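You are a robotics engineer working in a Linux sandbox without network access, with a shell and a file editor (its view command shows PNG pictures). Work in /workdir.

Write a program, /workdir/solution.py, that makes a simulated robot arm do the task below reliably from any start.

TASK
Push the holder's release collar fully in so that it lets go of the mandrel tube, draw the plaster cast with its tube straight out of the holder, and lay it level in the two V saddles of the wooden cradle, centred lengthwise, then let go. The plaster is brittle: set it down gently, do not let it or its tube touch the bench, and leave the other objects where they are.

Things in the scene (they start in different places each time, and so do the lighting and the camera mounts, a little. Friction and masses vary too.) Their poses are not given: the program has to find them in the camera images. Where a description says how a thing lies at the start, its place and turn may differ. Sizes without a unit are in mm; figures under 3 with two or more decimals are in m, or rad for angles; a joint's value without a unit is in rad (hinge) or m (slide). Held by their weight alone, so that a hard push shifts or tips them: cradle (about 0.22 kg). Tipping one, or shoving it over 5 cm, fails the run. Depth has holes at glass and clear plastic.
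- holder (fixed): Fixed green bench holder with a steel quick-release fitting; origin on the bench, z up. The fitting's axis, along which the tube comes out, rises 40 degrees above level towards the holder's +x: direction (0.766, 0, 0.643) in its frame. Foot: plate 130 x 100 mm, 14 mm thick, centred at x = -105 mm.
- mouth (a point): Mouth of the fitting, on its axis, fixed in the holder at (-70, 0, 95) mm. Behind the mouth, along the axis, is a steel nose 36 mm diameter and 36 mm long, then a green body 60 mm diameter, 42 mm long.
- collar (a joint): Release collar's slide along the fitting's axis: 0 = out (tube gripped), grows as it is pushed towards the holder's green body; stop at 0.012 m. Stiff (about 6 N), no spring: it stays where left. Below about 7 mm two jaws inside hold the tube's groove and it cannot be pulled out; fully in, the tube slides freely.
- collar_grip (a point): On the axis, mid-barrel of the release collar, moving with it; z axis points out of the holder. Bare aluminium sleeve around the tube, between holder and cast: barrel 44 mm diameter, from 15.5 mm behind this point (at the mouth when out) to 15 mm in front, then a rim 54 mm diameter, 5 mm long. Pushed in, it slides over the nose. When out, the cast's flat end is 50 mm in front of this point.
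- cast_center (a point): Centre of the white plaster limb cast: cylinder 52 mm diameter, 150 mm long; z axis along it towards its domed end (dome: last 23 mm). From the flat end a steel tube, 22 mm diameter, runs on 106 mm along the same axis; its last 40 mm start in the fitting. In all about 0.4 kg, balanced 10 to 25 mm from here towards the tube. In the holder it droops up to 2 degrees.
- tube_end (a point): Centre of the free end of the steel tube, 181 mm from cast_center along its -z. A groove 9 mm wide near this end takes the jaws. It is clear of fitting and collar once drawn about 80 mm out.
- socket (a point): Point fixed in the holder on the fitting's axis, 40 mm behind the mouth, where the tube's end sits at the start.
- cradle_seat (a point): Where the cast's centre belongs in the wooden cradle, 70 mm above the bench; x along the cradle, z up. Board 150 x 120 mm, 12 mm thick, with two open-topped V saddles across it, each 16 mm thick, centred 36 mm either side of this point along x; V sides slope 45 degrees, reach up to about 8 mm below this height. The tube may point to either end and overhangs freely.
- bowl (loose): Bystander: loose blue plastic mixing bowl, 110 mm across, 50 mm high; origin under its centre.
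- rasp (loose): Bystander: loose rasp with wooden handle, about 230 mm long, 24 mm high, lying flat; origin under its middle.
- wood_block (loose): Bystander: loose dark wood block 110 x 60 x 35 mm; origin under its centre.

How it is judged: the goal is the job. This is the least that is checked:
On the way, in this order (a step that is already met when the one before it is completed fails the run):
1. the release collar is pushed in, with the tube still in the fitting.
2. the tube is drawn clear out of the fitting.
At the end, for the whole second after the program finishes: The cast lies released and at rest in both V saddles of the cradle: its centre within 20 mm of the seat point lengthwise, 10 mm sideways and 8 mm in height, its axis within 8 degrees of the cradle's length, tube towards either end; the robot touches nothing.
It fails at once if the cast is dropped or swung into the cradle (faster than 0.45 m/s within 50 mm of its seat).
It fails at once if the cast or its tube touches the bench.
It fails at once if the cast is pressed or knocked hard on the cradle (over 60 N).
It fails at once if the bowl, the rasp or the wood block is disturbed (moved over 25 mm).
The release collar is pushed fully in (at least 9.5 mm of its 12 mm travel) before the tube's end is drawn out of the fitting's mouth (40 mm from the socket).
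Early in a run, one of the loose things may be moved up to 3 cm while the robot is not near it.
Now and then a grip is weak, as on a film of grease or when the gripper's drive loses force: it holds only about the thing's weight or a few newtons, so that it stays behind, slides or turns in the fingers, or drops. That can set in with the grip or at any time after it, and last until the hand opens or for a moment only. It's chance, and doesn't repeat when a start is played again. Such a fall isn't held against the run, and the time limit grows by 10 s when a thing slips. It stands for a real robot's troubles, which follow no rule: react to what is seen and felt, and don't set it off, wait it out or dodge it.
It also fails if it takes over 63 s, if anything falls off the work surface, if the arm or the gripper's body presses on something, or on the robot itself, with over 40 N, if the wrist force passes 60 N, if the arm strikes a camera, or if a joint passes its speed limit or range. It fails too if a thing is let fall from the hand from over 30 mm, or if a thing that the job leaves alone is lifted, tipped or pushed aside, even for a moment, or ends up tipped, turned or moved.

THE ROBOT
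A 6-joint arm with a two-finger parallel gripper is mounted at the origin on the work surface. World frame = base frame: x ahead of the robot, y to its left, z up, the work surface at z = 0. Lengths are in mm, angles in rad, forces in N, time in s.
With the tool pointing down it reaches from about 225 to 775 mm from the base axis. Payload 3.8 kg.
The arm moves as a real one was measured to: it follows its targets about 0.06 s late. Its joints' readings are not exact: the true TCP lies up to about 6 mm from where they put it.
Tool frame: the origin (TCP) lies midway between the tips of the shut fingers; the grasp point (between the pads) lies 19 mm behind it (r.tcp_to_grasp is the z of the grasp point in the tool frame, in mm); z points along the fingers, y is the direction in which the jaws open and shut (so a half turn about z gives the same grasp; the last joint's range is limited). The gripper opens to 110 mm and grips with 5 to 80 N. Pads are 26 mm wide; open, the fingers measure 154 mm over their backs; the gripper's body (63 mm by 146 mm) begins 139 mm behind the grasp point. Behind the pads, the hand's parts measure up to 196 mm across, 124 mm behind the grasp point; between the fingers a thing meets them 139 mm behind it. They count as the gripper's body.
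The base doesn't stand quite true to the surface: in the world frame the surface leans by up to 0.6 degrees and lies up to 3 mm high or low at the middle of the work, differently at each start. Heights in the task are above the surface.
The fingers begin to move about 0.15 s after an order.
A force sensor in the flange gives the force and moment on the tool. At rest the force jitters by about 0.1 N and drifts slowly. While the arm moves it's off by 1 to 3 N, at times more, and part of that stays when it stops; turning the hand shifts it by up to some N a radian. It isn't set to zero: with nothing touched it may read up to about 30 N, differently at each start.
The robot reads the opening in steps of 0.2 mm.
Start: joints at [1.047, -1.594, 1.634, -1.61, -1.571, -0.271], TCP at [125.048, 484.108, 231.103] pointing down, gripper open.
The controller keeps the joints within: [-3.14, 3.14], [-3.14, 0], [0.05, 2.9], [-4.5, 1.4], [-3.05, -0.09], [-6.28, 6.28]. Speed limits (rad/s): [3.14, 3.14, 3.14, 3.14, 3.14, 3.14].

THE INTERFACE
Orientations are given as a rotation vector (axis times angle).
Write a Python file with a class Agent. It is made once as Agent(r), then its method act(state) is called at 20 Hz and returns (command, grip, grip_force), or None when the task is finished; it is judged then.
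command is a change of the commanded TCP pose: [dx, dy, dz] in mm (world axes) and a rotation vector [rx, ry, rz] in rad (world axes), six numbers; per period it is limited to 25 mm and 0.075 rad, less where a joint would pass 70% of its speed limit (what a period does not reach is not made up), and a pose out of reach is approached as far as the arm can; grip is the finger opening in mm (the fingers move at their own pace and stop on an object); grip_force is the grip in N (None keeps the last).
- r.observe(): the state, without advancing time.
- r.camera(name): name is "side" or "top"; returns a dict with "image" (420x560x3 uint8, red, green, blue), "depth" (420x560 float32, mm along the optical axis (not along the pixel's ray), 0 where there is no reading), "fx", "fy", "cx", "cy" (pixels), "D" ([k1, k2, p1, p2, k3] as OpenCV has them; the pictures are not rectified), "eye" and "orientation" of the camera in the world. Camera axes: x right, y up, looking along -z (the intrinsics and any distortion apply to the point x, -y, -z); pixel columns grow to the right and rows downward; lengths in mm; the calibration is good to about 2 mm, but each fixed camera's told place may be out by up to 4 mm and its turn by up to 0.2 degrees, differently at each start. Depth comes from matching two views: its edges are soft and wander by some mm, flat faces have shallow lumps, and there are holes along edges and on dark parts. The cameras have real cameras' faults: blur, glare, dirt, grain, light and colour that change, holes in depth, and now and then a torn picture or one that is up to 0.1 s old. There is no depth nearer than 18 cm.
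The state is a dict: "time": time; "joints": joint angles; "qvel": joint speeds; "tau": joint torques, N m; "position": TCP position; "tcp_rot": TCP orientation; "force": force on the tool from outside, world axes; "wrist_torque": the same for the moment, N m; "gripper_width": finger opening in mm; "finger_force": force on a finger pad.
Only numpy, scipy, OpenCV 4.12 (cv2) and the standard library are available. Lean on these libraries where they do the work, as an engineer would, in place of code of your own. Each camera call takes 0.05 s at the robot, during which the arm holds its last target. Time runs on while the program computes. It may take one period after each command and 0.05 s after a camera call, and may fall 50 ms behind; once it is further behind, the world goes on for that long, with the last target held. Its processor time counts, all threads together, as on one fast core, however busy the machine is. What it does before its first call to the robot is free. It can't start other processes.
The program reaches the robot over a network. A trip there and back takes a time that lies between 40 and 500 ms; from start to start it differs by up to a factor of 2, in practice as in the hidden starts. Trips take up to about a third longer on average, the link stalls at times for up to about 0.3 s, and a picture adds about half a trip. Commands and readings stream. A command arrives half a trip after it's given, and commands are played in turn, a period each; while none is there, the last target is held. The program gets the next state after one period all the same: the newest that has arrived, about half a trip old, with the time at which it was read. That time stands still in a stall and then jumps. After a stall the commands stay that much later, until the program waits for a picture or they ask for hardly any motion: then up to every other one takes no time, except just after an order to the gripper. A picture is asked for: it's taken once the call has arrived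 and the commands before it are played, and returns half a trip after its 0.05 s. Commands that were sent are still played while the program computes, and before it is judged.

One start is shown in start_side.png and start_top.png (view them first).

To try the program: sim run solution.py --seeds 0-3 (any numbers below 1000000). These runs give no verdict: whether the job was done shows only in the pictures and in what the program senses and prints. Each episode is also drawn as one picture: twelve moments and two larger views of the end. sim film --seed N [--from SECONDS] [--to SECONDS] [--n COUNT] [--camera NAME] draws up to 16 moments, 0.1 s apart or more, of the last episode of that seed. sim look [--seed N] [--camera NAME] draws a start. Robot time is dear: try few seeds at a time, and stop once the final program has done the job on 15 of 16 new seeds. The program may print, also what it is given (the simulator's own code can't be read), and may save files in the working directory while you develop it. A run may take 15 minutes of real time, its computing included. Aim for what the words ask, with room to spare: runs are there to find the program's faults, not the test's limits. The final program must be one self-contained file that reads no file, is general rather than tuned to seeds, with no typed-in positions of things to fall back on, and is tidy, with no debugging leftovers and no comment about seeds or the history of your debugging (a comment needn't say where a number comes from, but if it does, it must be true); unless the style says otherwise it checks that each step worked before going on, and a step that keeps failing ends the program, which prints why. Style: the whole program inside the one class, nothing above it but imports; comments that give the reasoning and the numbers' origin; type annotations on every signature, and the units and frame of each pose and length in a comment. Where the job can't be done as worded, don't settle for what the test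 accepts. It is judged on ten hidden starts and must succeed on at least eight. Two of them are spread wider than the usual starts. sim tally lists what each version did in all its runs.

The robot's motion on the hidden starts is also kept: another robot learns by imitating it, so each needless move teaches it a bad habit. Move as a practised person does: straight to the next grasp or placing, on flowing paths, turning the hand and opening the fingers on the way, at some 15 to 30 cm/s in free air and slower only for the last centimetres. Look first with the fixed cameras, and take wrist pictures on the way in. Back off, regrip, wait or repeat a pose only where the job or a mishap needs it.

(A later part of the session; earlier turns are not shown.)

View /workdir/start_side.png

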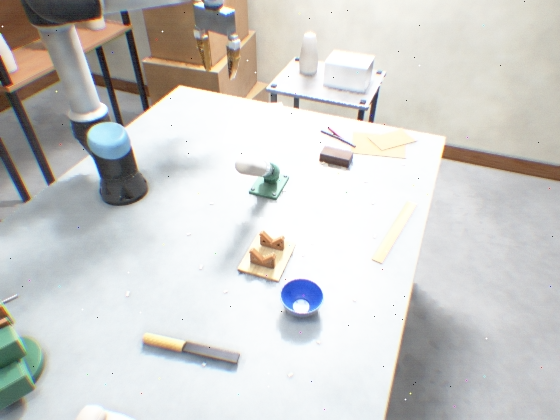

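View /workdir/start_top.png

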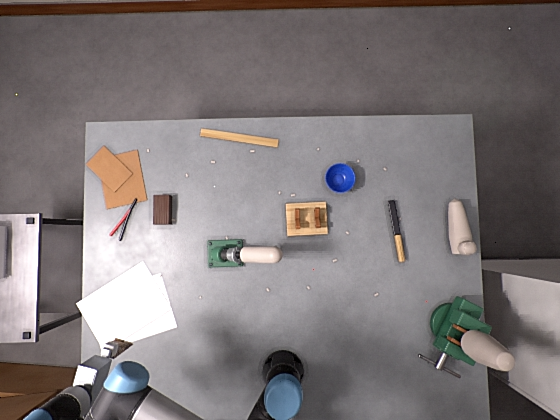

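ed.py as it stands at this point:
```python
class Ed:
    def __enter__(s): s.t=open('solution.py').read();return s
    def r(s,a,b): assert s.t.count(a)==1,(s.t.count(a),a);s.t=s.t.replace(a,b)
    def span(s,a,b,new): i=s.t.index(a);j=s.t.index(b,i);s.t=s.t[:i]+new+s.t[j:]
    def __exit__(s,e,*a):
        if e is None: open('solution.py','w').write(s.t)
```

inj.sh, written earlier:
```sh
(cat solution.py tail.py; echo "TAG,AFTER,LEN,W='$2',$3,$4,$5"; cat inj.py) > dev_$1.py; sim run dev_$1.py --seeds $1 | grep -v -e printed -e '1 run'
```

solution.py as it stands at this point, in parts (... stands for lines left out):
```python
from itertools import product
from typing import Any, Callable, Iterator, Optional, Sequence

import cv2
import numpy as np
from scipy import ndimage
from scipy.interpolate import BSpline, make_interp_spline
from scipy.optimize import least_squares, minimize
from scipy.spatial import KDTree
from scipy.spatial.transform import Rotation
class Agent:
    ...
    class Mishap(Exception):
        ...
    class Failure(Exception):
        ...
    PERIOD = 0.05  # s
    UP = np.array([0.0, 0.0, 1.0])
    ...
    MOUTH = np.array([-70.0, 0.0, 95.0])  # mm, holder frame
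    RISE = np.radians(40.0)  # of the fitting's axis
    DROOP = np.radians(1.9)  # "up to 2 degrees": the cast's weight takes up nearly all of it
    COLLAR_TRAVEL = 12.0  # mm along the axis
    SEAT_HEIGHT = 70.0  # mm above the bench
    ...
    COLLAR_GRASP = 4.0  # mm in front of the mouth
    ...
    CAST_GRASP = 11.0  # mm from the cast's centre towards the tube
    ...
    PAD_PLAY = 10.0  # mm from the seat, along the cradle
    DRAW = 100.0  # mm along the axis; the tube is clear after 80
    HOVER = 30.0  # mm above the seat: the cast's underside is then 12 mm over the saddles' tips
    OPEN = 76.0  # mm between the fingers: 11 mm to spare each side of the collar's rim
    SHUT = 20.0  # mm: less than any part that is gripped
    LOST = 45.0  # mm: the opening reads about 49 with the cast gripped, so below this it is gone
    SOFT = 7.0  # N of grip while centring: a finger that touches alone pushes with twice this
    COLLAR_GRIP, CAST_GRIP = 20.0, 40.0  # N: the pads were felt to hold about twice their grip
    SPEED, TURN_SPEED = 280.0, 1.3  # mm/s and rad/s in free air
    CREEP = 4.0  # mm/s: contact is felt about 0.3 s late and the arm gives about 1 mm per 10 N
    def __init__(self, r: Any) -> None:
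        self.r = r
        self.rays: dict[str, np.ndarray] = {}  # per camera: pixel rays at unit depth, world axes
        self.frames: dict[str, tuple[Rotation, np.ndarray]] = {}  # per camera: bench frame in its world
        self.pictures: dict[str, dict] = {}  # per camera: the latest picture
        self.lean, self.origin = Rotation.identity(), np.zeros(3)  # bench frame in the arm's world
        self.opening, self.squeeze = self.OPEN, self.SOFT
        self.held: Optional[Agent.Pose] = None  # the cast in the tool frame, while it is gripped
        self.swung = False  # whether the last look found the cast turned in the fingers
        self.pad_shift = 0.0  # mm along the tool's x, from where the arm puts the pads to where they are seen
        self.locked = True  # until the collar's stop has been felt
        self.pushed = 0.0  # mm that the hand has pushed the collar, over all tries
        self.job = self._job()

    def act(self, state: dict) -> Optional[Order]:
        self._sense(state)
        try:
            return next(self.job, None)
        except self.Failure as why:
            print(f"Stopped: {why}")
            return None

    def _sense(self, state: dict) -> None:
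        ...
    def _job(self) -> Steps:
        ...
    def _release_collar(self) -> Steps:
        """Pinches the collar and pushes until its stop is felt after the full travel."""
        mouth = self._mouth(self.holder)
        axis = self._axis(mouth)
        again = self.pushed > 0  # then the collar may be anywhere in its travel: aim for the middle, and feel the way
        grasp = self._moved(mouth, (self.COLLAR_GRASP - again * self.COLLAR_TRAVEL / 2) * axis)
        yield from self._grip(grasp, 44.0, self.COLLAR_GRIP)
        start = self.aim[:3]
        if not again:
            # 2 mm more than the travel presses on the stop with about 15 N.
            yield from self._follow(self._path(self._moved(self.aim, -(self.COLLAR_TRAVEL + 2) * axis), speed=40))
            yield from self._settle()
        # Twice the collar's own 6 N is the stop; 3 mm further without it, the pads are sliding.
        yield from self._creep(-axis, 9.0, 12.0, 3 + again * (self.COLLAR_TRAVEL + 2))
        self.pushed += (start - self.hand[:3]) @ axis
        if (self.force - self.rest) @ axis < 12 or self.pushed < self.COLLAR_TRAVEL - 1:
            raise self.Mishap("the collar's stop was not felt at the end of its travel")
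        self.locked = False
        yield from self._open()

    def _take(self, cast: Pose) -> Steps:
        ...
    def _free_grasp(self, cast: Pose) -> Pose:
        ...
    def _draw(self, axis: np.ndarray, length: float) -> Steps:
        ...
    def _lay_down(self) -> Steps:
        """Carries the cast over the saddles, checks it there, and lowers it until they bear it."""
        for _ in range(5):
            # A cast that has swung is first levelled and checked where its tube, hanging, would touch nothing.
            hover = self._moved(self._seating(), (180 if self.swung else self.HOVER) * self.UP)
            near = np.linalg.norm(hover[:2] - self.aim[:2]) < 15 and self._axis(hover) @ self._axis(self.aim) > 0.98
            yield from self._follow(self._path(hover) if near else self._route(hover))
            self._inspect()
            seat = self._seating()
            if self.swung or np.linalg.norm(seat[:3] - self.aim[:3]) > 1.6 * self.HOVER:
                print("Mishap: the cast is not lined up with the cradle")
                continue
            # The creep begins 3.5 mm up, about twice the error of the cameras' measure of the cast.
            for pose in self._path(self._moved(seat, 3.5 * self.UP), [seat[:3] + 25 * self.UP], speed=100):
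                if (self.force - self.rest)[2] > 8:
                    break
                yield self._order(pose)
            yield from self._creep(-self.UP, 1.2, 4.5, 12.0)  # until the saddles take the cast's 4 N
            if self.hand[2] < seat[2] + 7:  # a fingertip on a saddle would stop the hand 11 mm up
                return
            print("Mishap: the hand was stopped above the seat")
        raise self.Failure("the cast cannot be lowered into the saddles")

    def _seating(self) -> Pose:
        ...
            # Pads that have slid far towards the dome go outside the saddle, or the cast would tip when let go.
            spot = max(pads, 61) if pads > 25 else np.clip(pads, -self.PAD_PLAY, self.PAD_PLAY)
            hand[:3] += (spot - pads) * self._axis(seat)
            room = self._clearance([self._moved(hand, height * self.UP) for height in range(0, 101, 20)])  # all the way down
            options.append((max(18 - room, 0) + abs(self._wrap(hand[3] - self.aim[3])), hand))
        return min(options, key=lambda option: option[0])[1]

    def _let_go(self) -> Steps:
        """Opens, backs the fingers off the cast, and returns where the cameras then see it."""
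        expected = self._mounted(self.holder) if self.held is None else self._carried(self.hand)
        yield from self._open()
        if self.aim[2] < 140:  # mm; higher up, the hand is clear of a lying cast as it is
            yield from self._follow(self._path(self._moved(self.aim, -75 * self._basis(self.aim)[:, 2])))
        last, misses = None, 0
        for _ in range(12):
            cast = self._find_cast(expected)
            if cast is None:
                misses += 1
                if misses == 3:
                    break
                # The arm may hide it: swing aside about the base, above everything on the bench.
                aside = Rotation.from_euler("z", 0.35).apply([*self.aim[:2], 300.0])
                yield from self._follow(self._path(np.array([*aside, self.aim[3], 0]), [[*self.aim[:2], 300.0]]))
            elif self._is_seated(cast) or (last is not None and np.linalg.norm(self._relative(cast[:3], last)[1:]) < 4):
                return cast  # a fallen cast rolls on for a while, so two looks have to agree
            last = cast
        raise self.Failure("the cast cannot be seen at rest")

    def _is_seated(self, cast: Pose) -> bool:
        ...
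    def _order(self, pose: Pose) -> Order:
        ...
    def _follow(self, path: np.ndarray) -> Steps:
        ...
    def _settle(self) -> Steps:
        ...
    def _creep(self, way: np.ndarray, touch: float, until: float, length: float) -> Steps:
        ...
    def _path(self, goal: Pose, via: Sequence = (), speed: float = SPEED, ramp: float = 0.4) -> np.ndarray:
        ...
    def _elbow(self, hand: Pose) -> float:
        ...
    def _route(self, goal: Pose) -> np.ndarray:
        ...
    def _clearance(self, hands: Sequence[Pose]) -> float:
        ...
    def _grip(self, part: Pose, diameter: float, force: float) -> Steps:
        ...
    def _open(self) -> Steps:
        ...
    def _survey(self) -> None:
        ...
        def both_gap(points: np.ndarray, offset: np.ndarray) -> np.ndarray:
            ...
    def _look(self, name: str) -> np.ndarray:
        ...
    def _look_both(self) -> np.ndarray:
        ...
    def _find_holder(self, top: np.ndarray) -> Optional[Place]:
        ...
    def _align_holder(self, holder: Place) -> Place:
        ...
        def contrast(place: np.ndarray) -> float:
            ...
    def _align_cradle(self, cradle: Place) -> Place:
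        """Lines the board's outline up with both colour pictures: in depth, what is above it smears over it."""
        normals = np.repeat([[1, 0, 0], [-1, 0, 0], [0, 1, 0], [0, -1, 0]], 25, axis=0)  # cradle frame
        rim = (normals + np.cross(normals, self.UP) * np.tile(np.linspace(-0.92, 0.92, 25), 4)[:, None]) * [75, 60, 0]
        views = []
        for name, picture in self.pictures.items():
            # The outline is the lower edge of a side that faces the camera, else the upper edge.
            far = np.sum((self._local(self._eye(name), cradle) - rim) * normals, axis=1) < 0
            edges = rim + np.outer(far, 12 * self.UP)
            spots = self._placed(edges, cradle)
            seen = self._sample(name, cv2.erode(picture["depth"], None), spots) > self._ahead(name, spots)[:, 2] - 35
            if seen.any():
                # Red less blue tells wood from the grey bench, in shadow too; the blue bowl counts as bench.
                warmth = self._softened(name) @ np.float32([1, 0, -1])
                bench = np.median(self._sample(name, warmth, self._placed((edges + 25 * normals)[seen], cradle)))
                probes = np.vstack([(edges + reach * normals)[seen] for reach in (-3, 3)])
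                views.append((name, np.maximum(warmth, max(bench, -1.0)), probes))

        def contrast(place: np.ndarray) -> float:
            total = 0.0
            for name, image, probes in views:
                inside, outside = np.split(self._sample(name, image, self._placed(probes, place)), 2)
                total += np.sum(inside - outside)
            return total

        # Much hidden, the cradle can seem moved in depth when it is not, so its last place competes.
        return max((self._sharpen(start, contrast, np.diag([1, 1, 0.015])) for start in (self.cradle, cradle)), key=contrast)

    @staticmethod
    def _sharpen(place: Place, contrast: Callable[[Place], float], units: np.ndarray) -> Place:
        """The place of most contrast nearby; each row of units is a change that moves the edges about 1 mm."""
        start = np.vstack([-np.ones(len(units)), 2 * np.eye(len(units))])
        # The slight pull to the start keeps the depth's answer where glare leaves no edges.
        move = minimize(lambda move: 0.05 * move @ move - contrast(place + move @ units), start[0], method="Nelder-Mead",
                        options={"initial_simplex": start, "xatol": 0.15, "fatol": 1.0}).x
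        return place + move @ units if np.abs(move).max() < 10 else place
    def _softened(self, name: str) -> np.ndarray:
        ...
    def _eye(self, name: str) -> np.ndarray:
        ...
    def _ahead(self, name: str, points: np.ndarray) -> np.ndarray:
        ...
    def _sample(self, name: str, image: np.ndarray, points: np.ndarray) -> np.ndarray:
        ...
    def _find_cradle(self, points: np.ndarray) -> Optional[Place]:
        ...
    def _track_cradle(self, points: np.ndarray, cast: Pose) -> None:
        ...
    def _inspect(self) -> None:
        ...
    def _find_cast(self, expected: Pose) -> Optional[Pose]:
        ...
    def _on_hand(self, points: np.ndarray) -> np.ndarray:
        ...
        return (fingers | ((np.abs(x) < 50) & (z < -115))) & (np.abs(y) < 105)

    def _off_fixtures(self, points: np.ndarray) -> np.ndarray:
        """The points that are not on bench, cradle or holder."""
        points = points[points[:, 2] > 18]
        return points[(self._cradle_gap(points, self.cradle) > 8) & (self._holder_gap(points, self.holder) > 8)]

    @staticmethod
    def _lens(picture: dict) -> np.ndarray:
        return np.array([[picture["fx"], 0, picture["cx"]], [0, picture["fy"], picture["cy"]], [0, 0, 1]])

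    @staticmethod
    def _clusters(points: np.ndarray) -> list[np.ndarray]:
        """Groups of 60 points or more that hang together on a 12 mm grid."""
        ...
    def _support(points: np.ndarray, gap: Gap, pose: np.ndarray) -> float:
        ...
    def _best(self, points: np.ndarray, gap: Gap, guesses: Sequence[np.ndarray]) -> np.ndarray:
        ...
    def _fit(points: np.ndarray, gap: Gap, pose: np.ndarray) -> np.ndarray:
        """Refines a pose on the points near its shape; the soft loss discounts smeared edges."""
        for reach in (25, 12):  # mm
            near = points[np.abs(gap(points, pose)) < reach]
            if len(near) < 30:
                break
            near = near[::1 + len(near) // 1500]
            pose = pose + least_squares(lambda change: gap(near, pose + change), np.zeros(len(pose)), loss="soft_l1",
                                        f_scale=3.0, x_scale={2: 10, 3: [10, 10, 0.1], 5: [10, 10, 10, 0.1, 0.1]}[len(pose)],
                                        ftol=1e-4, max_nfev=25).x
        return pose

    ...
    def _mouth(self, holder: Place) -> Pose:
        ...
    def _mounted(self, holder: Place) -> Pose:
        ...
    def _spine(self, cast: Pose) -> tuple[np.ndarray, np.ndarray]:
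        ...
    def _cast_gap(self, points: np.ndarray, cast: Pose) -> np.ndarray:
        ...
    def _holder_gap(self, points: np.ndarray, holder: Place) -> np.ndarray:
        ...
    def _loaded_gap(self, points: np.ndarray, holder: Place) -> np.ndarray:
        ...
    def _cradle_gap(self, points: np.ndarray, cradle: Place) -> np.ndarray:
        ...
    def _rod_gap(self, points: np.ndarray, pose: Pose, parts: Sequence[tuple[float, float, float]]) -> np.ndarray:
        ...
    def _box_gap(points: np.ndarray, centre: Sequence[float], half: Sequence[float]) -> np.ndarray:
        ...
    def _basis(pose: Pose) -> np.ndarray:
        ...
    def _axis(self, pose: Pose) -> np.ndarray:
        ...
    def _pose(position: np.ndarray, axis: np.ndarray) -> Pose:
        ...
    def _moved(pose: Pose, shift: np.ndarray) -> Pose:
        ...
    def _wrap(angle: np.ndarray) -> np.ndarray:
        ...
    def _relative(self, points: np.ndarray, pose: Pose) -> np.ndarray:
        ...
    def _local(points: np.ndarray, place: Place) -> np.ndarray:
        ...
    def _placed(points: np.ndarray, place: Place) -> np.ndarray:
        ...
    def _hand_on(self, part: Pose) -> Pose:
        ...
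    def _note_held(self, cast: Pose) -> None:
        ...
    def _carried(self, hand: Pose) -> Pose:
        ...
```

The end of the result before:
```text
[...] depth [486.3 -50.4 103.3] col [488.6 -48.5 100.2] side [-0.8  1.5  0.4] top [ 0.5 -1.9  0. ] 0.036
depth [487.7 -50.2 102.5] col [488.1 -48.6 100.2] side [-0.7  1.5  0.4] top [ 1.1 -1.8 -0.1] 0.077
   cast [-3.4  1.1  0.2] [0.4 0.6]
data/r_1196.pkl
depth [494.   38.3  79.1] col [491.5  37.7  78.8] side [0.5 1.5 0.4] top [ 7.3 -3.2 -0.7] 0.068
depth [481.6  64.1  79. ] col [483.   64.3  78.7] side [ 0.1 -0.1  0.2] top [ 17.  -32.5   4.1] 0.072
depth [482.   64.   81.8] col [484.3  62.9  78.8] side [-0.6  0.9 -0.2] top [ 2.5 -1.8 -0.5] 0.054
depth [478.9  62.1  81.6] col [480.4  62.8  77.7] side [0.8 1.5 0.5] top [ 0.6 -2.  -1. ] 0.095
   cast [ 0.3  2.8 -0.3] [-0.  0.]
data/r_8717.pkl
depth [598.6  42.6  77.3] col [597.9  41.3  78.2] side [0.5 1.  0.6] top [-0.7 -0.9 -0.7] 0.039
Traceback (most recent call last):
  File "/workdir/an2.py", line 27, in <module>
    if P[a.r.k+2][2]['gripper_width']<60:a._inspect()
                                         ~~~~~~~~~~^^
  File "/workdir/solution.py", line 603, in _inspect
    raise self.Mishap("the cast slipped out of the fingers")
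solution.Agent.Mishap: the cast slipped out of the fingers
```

```bash
cd /workdir; python3 - <<'E'
from ed import Ed
with Ed() as e:
    e.span('        # Much hidden, the cradle','    @staticmethod\n    def _sharpen','''        # Half hidden, the cradle can seem some mm off in depth, so its last place competes if it is that close.
        starts = [start for start in (self.cradle, cradle) if np.linalg.norm(start[:2] - cradle[:2]) < 12]
        return max((self._sharpen(start, contrast, np.diag([1, 1, 0.015])) for start in starts), key=contrast)

''')
E
sed -i 's/o\[2\]>30/o[2]>15/' inj.py; sh inj.sh 11 relea.follo 1 999 43.4
cat solution.py tail.py > dev.py; sim run dev.py --seeds 14-23 | grep -v -e drawn -e printed | sed 's/(forces smoothed.*limit)//'
```

```text
seed 11: ran (22.53 s, 0.65 s of it while the program computed)
  peaks (forces smoothed over 0.04 s; joint_speed as a share of its limit): {'wrist_N': 15.75, 'joint_speed': 0.45}
    5.0 weak on
    Mishap: the collar's stop was not felt at the end of its travel
    6.7 weak off
    14.4 insp held [7.3, -0.3, -0.3, -0.0, -0.4] pad 2.9 dcradle [-10.8, 25.6, -0.5]
    16.5 insp held [7.2, 0.8, -3.2, 0.0, -1.0] pad 3.1 dcradle [-0.3, -0.6, 0.7]
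    20.6 found [1.5, 1.8, 1.1] yaw -0.3 rise 0.0 exp z 71.1 dcradle [-3.2, -0.9, -0.6]
    The cast lies in the cradle.
    data/r_1196 origin [ 1.9 -1.5  0.5] {'relea.grip': 16, 'relea.creep': 13, 'relea.open': 16}
seed 11 drawn, picture: /workdir/pics/film_29_11.png
seed 14: ran (17.47 s, 0.57 s of it while the program computed)
  peaks : {'wrist_N': 14.91, 'joint_speed': 0.32}
    9.1 insp held [9.1, -1.3, 1.0, -0.0, 1.3] pad -4.1 dcradle [20.7, -6.2, -1.2]
    11.1 insp held [9.5, -0.5, 3.4, 0.0, -0.1] pad -3.1 dcradle [2.0, 1.2, 0.9]
    15.5 found [-0.5, -1.6, 2.9] yaw 1.0 rise 0.1 exp z 68.4 dcradle [2.2, -0.7, -2.1]
    The cast lies in the cradle.
    data/r_9684 origin [ 4.5  3.6 -2.3] {'relea.grip': 16, 'relea.settl': 10, 'relea.creep': 12, 'relea.open': 14, 'take.draw': 10}
seed 15: ran (16.77 s, 0.53 s of it while the program computed)
  peaks : {'wrist_N': 14.71, 'joint_speed': 0.49}
    9.1 insp held [8.2, -0.9, -0.3, 0.0, 0.3] pad -2.8 dcradle [19.8, 15.8, -0.8]
    11.2 insp held [11.2, -0.7, 1.0, 0.0, 0.2] pad 0.1 dcradle [0.4, -0.0, -0.4]
    14.9 found [2.0, 0.8, 1.4] yaw 0.2 rise 0.5 exp z 69.6 dcradle [0.5, -0.5, 0.3]
    The cast lies in the cradle.
    data/r_281 origin [ 4.8 -2.5 -1.3] {'relea.grip': 17, 'relea.settl': 13, 'relea.open': 15}
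seed 16: ran (17.95 s, 0.58 s of it while the program computed)
  peaks : {'wrist_N': 14.85, 'joint_speed': 0.28}
    9.5 insp held [10.4, -0.3, 1.2, 0.0, 0.8] pad -1.5 dcradle [-6.4, -15.3, 0.4]
    11.9 insp held [15.4, 0.0, 1.7, 0.0, -0.4] pad 4.1 dcradle [0.4, -0.3, 0.0]
    16.0 found [-2.5, -0.1, 0.8] yaw 0.8 rise 1.3 exp z 68.6 dcradle [0.8, 0.4, 0.1]
    The cast lies in the cradle.
    data/r_2823 origin [3.5 0.5 0.1] {'relea.grip': 15, 'relea.settl': 11, 'relea.creep': 13, 'relea.open': 14}
seed 17: ran (18.15 s, 0.78 s of it while the program computed)
  peaks : {'wrist_N': 14.65, 'joint_speed': 0.31}
    9.5 insp held [9.3, -0.7, 1.6, -0.0, 1.4] pad -4.4 dcradle [0.4, -16.1, -0.6]
    11.8 insp held [12.0, -0.9, 2.5, 0.0, 0.3] pad -1.8 dcradle [0.3, 1.0, -0.0]
    16.0 found [-2.0, 1.2, 0.9] yaw 0.8 rise 0.9 exp z 69.0 dcradle [0.5, -0.1, -0.6]
    The cast lies in the cradle.
    data/r_405 origin [6.  1.  0.8] {'relea.grip': 17, 'relea.settl': 12, 'relea.creep': 13, 'relea.open': 14, 'let_g.open': 13}
seed 18: ran (18.05 s, 0.82 s of it while the program computed)
  peaks : {'wrist_N': 14.88, 'joint_speed': 0.25}
    9.2 insp held [9.4, -0.6, 1.1, -0.0, 1.2] pad -4.1 dcradle [4.5, 29.4, -0.2]
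    11.9 insp held [9.1, -1.1, 3.2, 0.0, -0.3] pad -1.2 dcradle [1.7, -3.2, -0.7]
    16.0 found [0.4, -2.3, 1.9] yaw -0.3 rise 0.9 exp z 69.8 dcradle [3.0, 0.8, -0.6]
    The cast lies in the cradle.
    data/r_9094 origin [ 2.4  0.1 -1.6] {'relea.grip': 16, 'relea.settl': 11, 'relea.open': 15}
seed 19: ran (18.72 s, 0.62 s of it while the program computed)
  peaks : {'wrist_N': 16.02, 'joint_speed': 0.25}
    9.2 insp held [9.4, -0.5, 0.6, -0.0, 1.2] pad -3.7 dcradle [18.2, 12.2, -3.1]
    11.9 insp held [10.3, -0.0, 4.1, -0.0, -0.6] pad -1.2 dcradle [0.7, 0.5, -0.5]
    16.3 found [-2.4, -1.9, 0.3] yaw 0.2 rise 0.7 exp z 69.7 dcradle [1.2, -0.8, -0.4]
    The cast lies in the cradle.
    data/r_165 origin [ 1.5 -0.3 -4. ] {'relea.grip': 14, 'relea.settl': 13, 'relea.open': 17}
seed 20: ran (18.33 s, 0.62 s of it while the program computed)
  peaks : {'wrist_N': 14.99, 'joint_speed': 0.32}
    9.5 insp held [7.8, -2.0, 0.2, 0.0, 0.6] pad 0.3 dcradle [-1.9, -22.5, 1.0]
    11.8 insp held [10.2, -1.3, -0.9, 0.0, 0.1] pad 3.3 dcradle [1.0, 0.9, 0.3]
    16.1 found [0.4, -1.3, 1.1] yaw -0.6 rise -0.1 exp z 69.8 dcradle [1.5, 0.4, -0.4]
    The cast lies in the cradle.
    data/r_9262 origin [4.1 1.2 0.3] {'relea.grip': 16, 'relea.creep': 13, 'relea.open': 14, 'take.draw': 10}
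seed 21: ran (16.48 s, 0.54 s of it while the program computed)
  peaks : {'wrist_N': 15.24, 'joint_speed': 0.43}
    9.2 insp held [8.4, 0.4, 1.0, -0.0, -0.1] pad -5.2 dcradle [13.8, -24.1, 0.3]
    11.2 insp held [9.5, -0.1, 2.0, -0.0, -0.1] pad -0.1 dcradle [-0.1, -0.6, 0.3]
    14.6 found [0.2, 2.3, 1.1] yaw 0.2 rise 1.0 exp z 71.6 dcradle [-0.5, -0.5, 0.2]
    The cast lies in the cradle.
    data/r_1084 origin [ 1.2 -0.8  6.3] {'relea.grip': 10, 'relea.follo': 10, 'relea.settl': 13, 'relea.open': 16}
seed 22: ran (18.02 s, 0.66 s of it while the program computed)
  peaks : {'wrist_N': 17.06, 'joint_speed': 0.3}
    9.2 insp held [7.3, -0.4, 0.7, 0.0, 1.4] pad 1.6 dcradle [17.1, -9.4, -0.8]
    11.6 insp held [8.6, 0.5, 2.5, 0.0, 0.6] pad 3.3 dcradle [-0.4, -0.0, 0.1]
    15.9 found [-0.6, -1.2, 2.7] yaw -0.2 rise 0.1 exp z 68.8 dcradle [0.0, 0.0, 0.0]
    The cast lies in the cradle.
    data/r_1044 origin [3.5 0.1 5.1] {'relea.grip': 17, 'relea.settl': 12, 'relea.open': 17}
seed 23: ran (18.92 s, 0.59 s of it while the program computed)
  peaks : {'wrist_N': 16.92, 'joint_speed': 0.26}
    9.5 insp held [7.7, -0.9, 0.7, -0.0, -0.2] pad 0.6 dcradle [9.9, -23.8, 0.1]
    12.4 insp held [13.1, -0.2, -1.4, 0.0, -0.2] pad 5.4 dcradle [0.4, -0.3, 0.1]
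    16.8 found [0.5, 1.9, 1.9] yaw 0.6 rise 0.8 exp z 68.8 dcradle [-0.1, -0.4, 0.3]
    The cast lies in the cradle.
    data/r_9100 origin [ 3.7 -1.3  1.5] {'relea.grip': 15, 'relea.creep': 13, 'relea.open': 17}
10 run
```

```bash
cd /workdir; python3 - <<'E'
from ed import Ed
with Ed() as e:
    e.r("Callable, Iterator","Callable, Generator, Iterator")
    e.r("def _let_go(self) -> Steps:","def _let_go(self) -> Generator[Order, None, Pose]:")
    e.r('''        self.opening, self.squeeze = self.OPEN, self.SOFT
        self.held: Opt''','''        self.holder, self.cradle = np.zeros(3), np.zeros(3)  # Places, set by the survey
        self.scenery = np.empty((0, 3))  # points of whatever else stood on the bench at the start
        self.hand, self.aim = np.zeros(5), np.zeros(5)  # the hand's Pose: as last read, and as last ordered
        self.force, self.rest = np.zeros(3), np.zeros(3)  # wrist force, N: as last read, and when nothing was touched
        self.width = 0.0  # mm between the fingers, as last read
        self.opening, self.squeeze = self.OPEN, self.SOFT  # mm and N, as ordered
        self.held: Opt''')
    e.r('''    def act(self, state: dict) -> Optional[Order]:
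''','''    def act(self, state: dict) -> Optional[Order]:
        """The next period's order (world frame, mm and rad), or None when the job is done or given up."""
''')
    e.r('''            pose = pose + least_squares(lambda change: gap(near, pose + change), np.zeros(len(pose)), loss="soft_l1",
                                        f_scale=3.0, x_scale={2: 10, 3: [10, 10, 0.1], 5: [10, 10, 10, 0.1, 0.1]}[len(pose)],
                                        ftol=1e-4, max_nfev=25).x
''','''            pose = pose + least_squares(lambda change: gap(near, pose + change), np.zeros(len(pose)), loss="soft_l1",
                                        f_scale=3.0, x_scale=scale, ftol=1e-4, max_nfev=25).x
''')
    e.r('''        for reach in (25, 12):''','''        scale = {2: [10, 10], 3: [10, 10, 0.1], 5: [10, 10, 10, 0.1, 0.1]}[len(pose)]  # mm, rad: offset, Place or Pose
        for reach in (25, 12):''')
    e.r("presses on the stop with about 15 N","presses on the stop with about 12 N")
    e.r('''                print("Mishap: the cast is not lined up with the cradle")''','''                print("Mishap: the cast has shifted in the fingers and is lined up again")''')
E
sed -n 14,405p solution.py; wc solution.py; awk 'length>125' solution.py
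```

```text
    """Pushes the release collar in, draws the cast out and lays it in the cradle.

    Things are found by fitting their stated shapes to depth points, which the changing light
    does not affect. The hand stays square to the cast's axis, so it pinches and pushes the
    collar, slides up the axis to the cast, draws, and is upright when the cast is level.

    Units are mm, rad, N and s. Unless a comment says otherwise, everything is in the bench
    frame: the world frame, leaned and raised a little so that the bench is z = 0.
    """

    Place = np.ndarray  # [x, y, yaw] of a thing that stands on the bench
    Pose = np.ndarray  # [x, y, z, yaw, rise]: grasp point and tool x (jaws level), or cast centre and axis
    Gap = Callable[[np.ndarray, np.ndarray], np.ndarray]  # (points, pose) -> signed distances to a shape, mm
    Order = tuple[np.ndarray, float, float]  # what act returns
    Steps = Iterator[Order]  # a stretch of the job, one order a period

    class Mishap(Exception):
        """A step did not work, but may if it is tried again."""

    class Failure(Exception):
        """The job cannot be finished."""

    PERIOD = 0.05  # s
    UP = np.array([0.0, 0.0, 1.0])

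    # From the task's description.
    MOUTH = np.array([-70.0, 0.0, 95.0])  # mm, holder frame
    RISE = np.radians(40.0)  # of the fitting's axis
    DROOP = np.radians(1.9)  # "up to 2 degrees": the cast's weight takes up nearly all of it
    COLLAR_TRAVEL = 12.0  # mm along the axis
    SEAT_HEIGHT = 70.0  # mm above the bench

    # The 26 mm pads cover 17 mm of the collar's barrel here, and miss its rim by 13 mm.
    COLLAR_GRASP = 4.0  # mm in front of the mouth
    # Within the 10 to 25 mm where the cast balances, yet the pads fit between the saddles.
    CAST_GRASP = 11.0  # mm from the cast's centre towards the tube
    # The saddles are 56 mm apart, which leaves the pads 15 mm each way; 5 mm are kept spare.
    PAD_PLAY = 10.0  # mm from the seat, along the cradle
    DRAW = 100.0  # mm along the axis; the tube is clear after 80
    HOVER = 30.0  # mm above the seat: the cast's underside is then 12 mm over the saddles' tips
    OPEN = 76.0  # mm between the fingers: 11 mm to spare each side of the collar's rim
    SHUT = 20.0  # mm: less than any part that is gripped
    LOST = 45.0  # mm: the opening reads about 49 with the cast gripped, so below this it is gone
    SOFT = 7.0  # N of grip while centring: a finger that touches alone pushes with twice this
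    COLLAR_GRIP, CAST_GRIP = 20.0, 40.0  # N: the pads were felt to hold about twice their grip
    SPEED, TURN_SPEED = 280.0, 1.3  # mm/s and rad/s in free air
    CREEP = 4.0  # mm/s: contact is felt about 0.3 s late and the arm gives about 1 mm per 10 N

    def __init__(self, r: Any) -> None:
        self.r = r
        self.rays: dict[str, np.ndarray] = {}  # per camera: pixel rays at unit depth, world axes
        self.frames: dict[str, tuple[Rotation, np.ndarray]] = {}  # per camera: bench frame in its world
        self.pictures: dict[str, dict] = {}  # per camera: the latest picture
        self.lean, self.origin = Rotation.identity(), np.zeros(3)  # bench frame in the arm's world
        self.holder, self.cradle = np.zeros(3), np.zeros(3)  # Places, set by the survey
        self.scenery = np.empty((0, 3))  # points of whatever else stood on the bench at the start
        self.hand, self.aim = np.zeros(5), np.zeros(5)  # the hand's Pose: as last read, and as last ordered
        self.force, self.rest = np.zeros(3), np.zeros(3)  # wrist force, N: as last read, and when nothing was touched
        self.width = 0.0  # mm between the fingers, as last read
        self.opening, self.squeeze = self.OPEN, self.SOFT  # mm and N, as ordered
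        self.held: Optional[Agent.Pose] = None  # the cast in the tool frame, while it is gripped
        self.swung = False  # whether the last look found the cast turned in the fingers
        self.pad_shift = 0.0  # mm along the tool's x, from where the arm puts the pads to where they are seen
        self.locked = True  # until the collar's stop has been felt
        self.pushed = 0.0  # mm that the hand has pushed the collar, over all tries
        self.job = self._job()

    def act(self, state: dict) -> Optional[Order]:
        """The next period's order (world frame, mm and rad), or None when the job is done or given up."""
        self._sense(state)
        try:
            return next(self.job, None)
        except self.Failure as why:
            print(f"Stopped: {why}")
            return None

    def _sense(self, state: dict) -> None:
        """Takes the hand's pose, the wrist force and the opening from a world-frame state."""
        rot = self.lean.inv() * Rotation.from_rotvec(state["tcp_rot"])
        tcp = self.lean.inv().apply(state["position"] - self.origin)
        self.hand = self._pose(tcp + rot.apply(self.r.tcp_to_grasp * self.UP), rot.apply([1, 0, 0]))
        self.force = self.lean.inv().apply(state["force"])
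        self.width = state["gripper_width"]

    # ------------------------------------------------------------------ the job

    def _job(self) -> Steps:
        """After a mishap the cast is looked for and the job goes on from wherever it is."""
        self._survey()
        cast = self._mounted(self.holder)
        for _ in range(5):
            try:
                if self.locked:
                    yield from self._release_collar()
                yield from self._take(cast)
                yield from self._lay_down()
            except self.Mishap as why:
                print(f"Mishap: {why}")
            if self.held is None:
                yield from self._open()
                if self.locked:
                    continue
            cast = yield from self._let_go()
            if self._is_seated(cast):
                print("The cast lies in the cradle.")
                return
        raise self.Failure("the cast is not in the cradle after five tries")

    def _release_collar(self) -> Steps:
        """Pinches the collar and pushes until its stop is felt after the full travel."""
        mouth = self._mouth(self.holder)
        axis = self._axis(mouth)
        again = self.pushed > 0  # then the collar may be anywhere in its travel: aim for the middle, and feel the way
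        grasp = self._moved(mouth, (self.COLLAR_GRASP - again * self.COLLAR_TRAVEL / 2) * axis)
        yield from self._grip(grasp, 44.0, self.COLLAR_GRIP)
        start = self.aim[:3]
        if not again:
            # 2 mm more than the travel presses on the stop with about 12 N.
            yield from self._follow(self._path(self._moved(self.aim, -(self.COLLAR_TRAVEL + 2) * axis), speed=40))
            yield from self._settle()
        # Twice the collar's own 6 N is the stop; 3 mm further without it, the pads are sliding.
        yield from self._creep(-axis, 9.0, 12.0, 3 + again * (self.COLLAR_TRAVEL + 2))
        self.pushed += (start - self.hand[:3]) @ axis
        if (self.force - self.rest) @ axis < 12 or self.pushed < self.COLLAR_TRAVEL - 1:
            raise self.Mishap("the collar's stop was not felt at the end of its travel")
        self.locked = False
        yield from self._open()

    def _take(self, cast: Pose) -> Steps:
        """Grips the cast near its balance point and draws it out, or lifts it if it lies elsewhere."""
        mouth = self._mouth(self.holder)
        along, aside, below = self._relative(cast[:3], mouth)
        drawn = along - 141  # mm; the cast's centre starts 141 mm out from the mouth
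        if -15 < drawn < 70 and abs(aside) < 25 and abs(below) < 45:
            # The fitting shows the cast's direction better than a half-hidden view does.
            cast = self._pose(cast[:3], cast[:3] - mouth[:3] + 20 * self._axis(mouth))
            yield from self._grip(self._moved(cast, -self.CAST_GRASP * self._axis(cast)), 52.0, self.CAST_GRIP)
            self._note_held(cast)
            for length in (self.DRAW - drawn, 50.0):
                yield from self._draw(self._axis(mouth), length)
                self._inspect()
                if self._clearance([self.aim]) > 0:
                    return
                print("Mishap: the cast slid in the fingers, its tube is not clear yet")
            raise self.Failure("the tube does not come clear of the holder")
        yield from self._grip(self._free_grasp(cast), 52.0, self.CAST_GRIP)
        self._note_held(cast)
        self.swung = False
        yield from self._follow(self._path(self._moved(self.aim, max(self.HOVER, 100 - cast[2]) * self.UP)))

    def _free_grasp(self, cast: Pose) -> Pose:
        """On a lying cast, the grasp nearest its balance point where the fingertips miss bench, cradle and holder."""
        tips = np.array(list(product((-13, 0, 13), (-44, -35, -27, 27, 35, 44), [19])))  # tool frame, open to shut
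        options = []
        for shift, lift in product(range(-36, 25, 6), (0, 3, 6, 9)):  # mm along the axis, and up
            grasp = self._moved(cast, (shift - self.CAST_GRASP) * self._axis(cast) + lift * self.UP)
            points = grasp[:3] + tips @ self._basis(grasp).T
            room = np.min([points[:, 2], self._cradle_gap(points, self.cradle), self._holder_gap(points, self.holder)])
            options.append((10 * max(8 - room, 0) + abs(shift) + 3 * lift, grasp))
        return min(options, key=lambda option: option[0])[1]

    def _draw(self, axis: np.ndarray, length: float) -> Steps:
        """Pulls length mm along the fitting's axis, giving way to forces across it."""
        give = np.zeros(3)  # mm
        # The slow start lets a tube that is still held be felt before the pull grows large.
        for pose in self._path(self._moved(self.aim, length * axis), speed=120, ramp=1.2):
            load = self.force - self.rest
            if load @ axis < -25:
                self.locked = True
                raise self.Mishap("the tube is stuck in the fitting")
            across = load - (load @ axis) * axis
            if np.linalg.norm(across) > 7:  # N: more than the cast's weight and the sensor's error
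                give += 0.012 * across
            yield self._order(self._moved(pose, give))

    def _lay_down(self) -> Steps:
        """Carries the cast over the saddles, checks it there, and lowers it until they bear it."""
        for _ in range(5):
            # A cast that has swung is first levelled and checked where its tube, hanging, would touch nothing.
            hover = self._moved(self._seating(), (180 if self.swung else self.HOVER) * self.UP)
            near = np.linalg.norm(hover[:2] - self.aim[:2]) < 15 and self._axis(hover) @ self._axis(self.aim) > 0.98
            yield from self._follow(self._path(hover) if near else self._route(hover))
            self._inspect()
            seat = self._seating()
            if self.swung or np.linalg.norm(seat[:3] - self.aim[:3]) > 1.6 * self.HOVER:
                print("Mishap: the cast has shifted in the fingers and is lined up again")
                continue
            # The creep begins 3.5 mm up, about twice the error of the cameras' measure of the cast.
            for pose in self._path(self._moved(seat, 3.5 * self.UP), [seat[:3] + 25 * self.UP], speed=100):
                if (self.force - self.rest)[2] > 8:
                    break
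                yield self._order(pose)
            yield from self._creep(-self.UP, 1.2, 4.5, 12.0)  # until the saddles take the cast's 4 N
            if self.hand[2] < seat[2] + 7:  # a fingertip on a saddle would stop the hand 11 mm up
                return
            print("Mishap: the hand was stopped above the seat")
        raise self.Failure("the cast cannot be lowered into the saddles")

    def _seating(self) -> Pose:
        """The hand's pose that seats the held cast: the lesser turn, unless the holder is in the tube's way."""
        x, y, z = self._axis(self.held)  # tool frame
        if abs(z) > np.sin(np.radians(62)):  # leaning further, the fingers would lie on a saddle
            raise self.Failure("the cast has swung too far in the fingers to be laid level")
        options = []
        for yaw in (self.cradle[2], self.cradle[2] + np.pi):
            seat = np.array([*self.cradle[:2], self.SEAT_HEIGHT, yaw, 0.0])
            hand = np.array([0, 0, 0, yaw + np.arctan2(y, np.sign(x) * np.hypot(x, z)), np.arctan(z / x)])
            hand[:3] = seat[:3] - self._basis(hand) @ self.held[:3]
            pads = (hand[:3] + self._basis(hand) @ [self.pad_shift, 0, 19] - seat[:3]) @ self._axis(seat)
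            # Pads that have slid far towards the dome go outside the saddle, or the cast would tip when let go.
            spot = max(pads, 61) if pads > 25 else np.clip(pads, -self.PAD_PLAY, self.PAD_PLAY)
            hand[:3] += (spot - pads) * self._axis(seat)
            room = self._clearance([self._moved(hand, height * self.UP) for height in range(0, 101, 20)])  # all the way down
            options.append((max(18 - room, 0) + abs(self._wrap(hand[3] - self.aim[3])), hand))
        return min(options, key=lambda option: option[0])[1]

    def _let_go(self) -> Generator[Order, None, Pose]:
        """Opens, backs the fingers off the cast, and returns where the cameras then see it."""
        expected = self._mounted(self.holder) if self.held is None else self._carried(self.hand)
        yield from self._open()
        if self.aim[2] < 140:  # mm; higher up, the hand is clear of a lying cast as it is
            yield from self._follow(self._path(self._moved(self.aim, -75 * self._basis(self.aim)[:, 2])))
        last, misses = None, 0
        for _ in range(12):
            cast = self._find_cast(expected)
            if cast is None:
                misses += 1
                if misses == 3:
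                    break
                # The arm may hide it: swing aside about the base, above everything on the bench.
                aside = Rotation.from_euler("z", 0.35).apply([*self.aim[:2], 300.0])
                yield from self._follow(self._path(np.array([*aside, self.aim[3], 0]), [[*self.aim[:2], 300.0]]))
            elif self._is_seated(cast) or (last is not None and np.linalg.norm(self._relative(cast[:3], last)[1:]) < 4):
                return cast  # a fallen cast rolls on for a while, so two looks have to agree
            last = cast
        raise self.Failure("the cast cannot be seen at rest")

    def _is_seated(self, cast: Pose) -> bool:
        """Holds the cast to three quarters of the task's tolerances."""
        seat = np.array([*self.cradle[:2], self.SEAT_HEIGHT, self.cradle[2], 0.0])
        near = np.all(np.abs(self._relative(cast[:3], seat)) < [15, 7.5, 6])
        return bool(near and abs(self._axis(cast) @ self._axis(seat)) > np.cos(np.radians(6)))

    # ------------------------------------------------------------------ moving and gripping

    def _order(self, pose: Pose) -> Order:
        """One period's world-frame order that takes the hand's target to pose."""
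        if self.held is not None and self.width < self.LOST:
            raise self.Mishap("the cast slipped out of the fingers")
        old, new = self._basis(self.aim), self._basis(pose)
        move = pose[:3] - self.aim[:3] - self.r.tcp_to_grasp * (new - old)[:, 2]
        turn = Rotation.from_matrix(new @ old.T).as_rotvec()
        self.aim = pose
        return self.lean.apply([move, turn]).ravel(), self.opening, self.squeeze

    def _follow(self, path: np.ndarray) -> Steps:
        """Plays a path, one pose a period, and stops well short of the 60 N wrist limit."""
        for pose in path:
            if np.linalg.norm(self.force - self.rest) > 35:
                raise self.Failure("the hand ran into something")
            yield self._order(pose)

    def _settle(self) -> Steps:
        """Holds until the readings, which lag the orders, show the hand at rest by its target."""
        for _ in range(20):
            before = self.hand[:3]
            yield self._order(self.aim)
            if 0 < np.linalg.norm(self.hand[:3] - before) < 0.3 and np.linalg.norm(self.aim[:3] - before) < 4:
                return

    def _creep(self, way: np.ndarray, touch: float, until: float, length: float) -> Steps:
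        """Feels its way along a unit vector, for at most length mm, until it is resisted with until N."""
        start = self.aim[:3]
        for _ in range(120):
            resistance = (self.rest - self.force) @ way
            if resistance > until or (self.aim[:3] - start) @ way > length:
                return
            # Half pace from touch N on; none while a stalled link hides what the last orders did.
            pace = (0.5 if resistance > touch else 1.0) * ((self.aim[:3] - self.hand[:3]) @ way < 1.3 + resistance / 7)
            yield self._order(self._moved(self.aim, pace * self.CREEP * self.PERIOD * way))

    def _path(self, goal: Pose, via: Sequence = (), speed: float = SPEED, ramp: float = 0.4) -> np.ndarray:
        """Poses, one a period, along a spline that rounds the via points; the turn is made on the way."""
        corners = np.array([self.aim[:3], *via, goal[:3]])
        degree = min(2, len(corners) - 1)
        knots = np.pad(np.linspace(0, 1, len(corners) - degree + 1), degree, mode="edge")
        curve = BSpline(knots, corners, degree)(np.linspace(0, 1, 200))
        arc = np.r_[0, np.cumsum(np.linalg.norm(np.diff(curve, axis=0), axis=1))]
        turn = self._wrap(goal[3:] - self.aim[3:])
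        braking, turned_by = 0.6, 0.85  # s, and share of the path
        cruise = max(arc[-1] / speed, 1.2 * np.linalg.norm(turn) / turned_by / self.TURN_SPEED)
        times = np.arange(self.PERIOD / 2, cruise + (ramp + braking) / 2, self.PERIOD)
        pace = (np.sin(np.pi / 2 * np.minimum([times / ramp, times[::-1] / braking], 1)) ** 2).prod(axis=0)
        share = np.cumsum(pace) / pace.sum()
        turning = np.cumsum(pace * np.interp(share, [0.7 * turned_by, turned_by], [1, 0]))
        positions = [np.interp(share * arc[-1], arc, coordinate) for coordinate in curve.T]
        poses = np.vstack([self.aim, np.column_stack([*positions, self.aim[3:] + np.outer(turning / turning[-1], turn)])])
        # Near full stretch the elbow is held to 1.5 rad/s, since the controller cuts orders short at 2.2.
        clock = np.r_[0, np.cumsum(np.maximum(np.abs(np.diff([self._elbow(pose) for pose in poses])) / (1.5 * self.PERIOD), 1))]
        return make_interp_spline(clock, poses, k=1)(np.linspace(0, clock[-1], int(np.ceil(clock[-1])) + 1)[1:])

    def _elbow(self, hand: Pose) -> float:
        """The elbow's bend, 0 at full stretch. The link lengths are a UR5e's, which match this arm's readings."""
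        pointing = self._basis(hand)[:, 2]
        wrist = hand[:3] - 322 * pointing - 162.5 * self.UP  # from the shoulder
        swing = np.arctan2(wrist[1], wrist[0]) - np.arcsin(min(133.3 / np.hypot(*wrist[:2]), 1))
        plane = np.array([[np.cos(swing), np.sin(swing), 0], self.UP])  # the arm's: outward and up
        out, up = plane @ pointing
        stretch = np.linalg.norm(plane @ wrist + 99.7 * np.array([up, -out]) / np.hypot(out, up))
        return np.arccos(np.clip((stretch ** 2 - 425 ** 2 - 392.2 ** 2) / (2 * 425 * 392.2), -1, 1))

    def _route(self, goal: Pose) -> np.ndarray:
        """The lowest arc to goal that stays clear; an empty hand arrives along its fingers, the cast from above."""
        if self.held is None:
            back = -self._basis(goal)[:, 2]
            gate, last = goal[:3] + 100 * back, [goal[:3] + 40 * back]
        else:
            gate, last = goal[:3] + 30 * self.UP, []
        options = []
        for lift in (0, 40, 80, 120, 160):  # mm
            rise = min(lift, max(gate[2] + lift - self.aim[2], lift / 3))
            first = [self.aim[:3] + rise * self.UP] if lift else []
            path = self._path(goal, [*first, gate + lift * self.UP, *last])
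            # The ends are where they must be; in between, 25 mm or as much as the ends have will do.
            wanted = min(25.0, self._clearance(path[[0, -1]]) - 3)
            reachable = min(map(self._elbow, path[::2])) > 0.15
            options.append((self._clearance(path[::2]) - (0 if reachable else 100), path))
            if options[-1][0] >= wanted:
                break
        return max(options, key=lambda option: option[0])[1]

    def _clearance(self, hands: Sequence[Pose]) -> float:
        """The least gap (mm) between the held cast, or else the open fingers, and what stands on the bench."""
        if self.held is None:
            fingers = np.array([[0, side * (52 - z / 6), z] for side in (-1, 1) for z in range(-140, 20, 30)])  # tool frame
            points = np.vstack([hand[:3] + fingers @ self._basis(hand).T for hand in hands])
            return self._loaded_gap(points, self.holder).min() - 13
        points, radii = map(np.concatenate, zip(*(self._spine(self._carried(hand)) for hand in hands)))
        # The bystanders are 50 mm high at most and the saddles 62 mm; the cast is let down past that only at the seat.
        away = np.linalg.norm(np.array(hands)[:, :2] - self.cradle[:2], axis=1) > 45
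        low = np.where(np.repeat(away, len(points) // len(hands)), points[:, 2] - 62, np.inf)
        return (np.minimum(self._holder_gap(points, self.holder), low) - radii).min()

    def _grip(self, part: Pose, diameter: float, force: float) -> Steps:
        """Goes to a round part, closes softly, centres the hand on it by feel, and only then grips firmly."""
        grasp = self._hand_on(part)
        astride = np.linalg.norm(self._relative(self.aim[:3], part)[1:]) < 15 and np.cos(grasp[3] - self.aim[3]) > 0.98
        yield from self._follow(self._path(grasp) if astride else self._route(grasp))
        self.opening, self.squeeze = self.SHUT, self.SOFT
        jaw, start = self._basis(self.aim)[:, 1], self.aim
        closed = diameter - 1.6  # mm: the pads give that much at the soft grip
        for _ in range(50):
            if self.width > self.OPEN - 5:  # nothing is touched yet
                self.rest = self.force
            elif np.linalg.norm(np.cross(self.aim[:3] - self.hand[:3], jaw)) > 4:
                self.aim = self.hand
                raise self.Mishap("the hand stopped short of the grasp")
            push = (self.force - self.rest) @ jaw
            if self.width < closed + 1 and abs(push) < 5:
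                break
            step = 0.0
            if abs(push) > 3:
                # A finger that touches alone stalls at twice the offset. Aiming from the position
                # read together with the force keeps the link's delay from causing overshoot.
                offset = push / 20 + np.sign(push) * 0.45 * np.clip(self.width - closed, 0, 20)
                step = np.clip((self.hand[:3] - self.aim[:3]) @ jaw + offset, -1, 1)
            yield self._order(self._moved(self.aim, step * jaw))
        # The shift is the arm's error against the cameras, so later targets take it into account.
        self.origin = self.origin + self.lean.apply(self.aim[:3] - start[:3])
        self.aim, self.squeeze = start, force
        yield self._order(self.aim)
        if not closed - 4 < self.width < closed + 12:
            raise self.Mishap(f"the fingers closed to {self.width:.0f} mm on a {diameter:.0f} mm part")

    def _open(self) -> Steps:
        """Eases off whatever the hand presses on, so that it does not spring, and opens."""
        self.held, self.opening, self.squeeze = None, self.OPEN, self.SOFT
        relief = np.clip(self.hand[:3] - self.aim[:3], -3, 3) / 2 * (np.linalg.norm(self.force - self.rest) > 3)
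        for period in range(30):
            yield self._order(self._moved(self.aim, relief * (period < 2)))
            if self.width > 56:  # mm: past every gripped part, and fully open before the next order is played
                return
        raise self.Failure("the fingers do not open")

    # ------------------------------------------------------------------ seeing

    def _survey(self) -> None:
        """Finds holder and cradle, and makes the two cameras and the arm share one bench frame."""
        side, top = self._look("side"), self._look("top")
        for _ in range(3):
            holder, cradle = self._find_holder(top), self._find_cradle(np.vstack([top, side]))
            if holder is not None and cradle is not None:
  789  6035 48155 solution.py
        clock = np.r_[0, np.cumsum(np.maximum(np.abs(np.diff([self._elbow(pose) for pose in poses])) / (1.5 * self.PERIOD), 1))]
```

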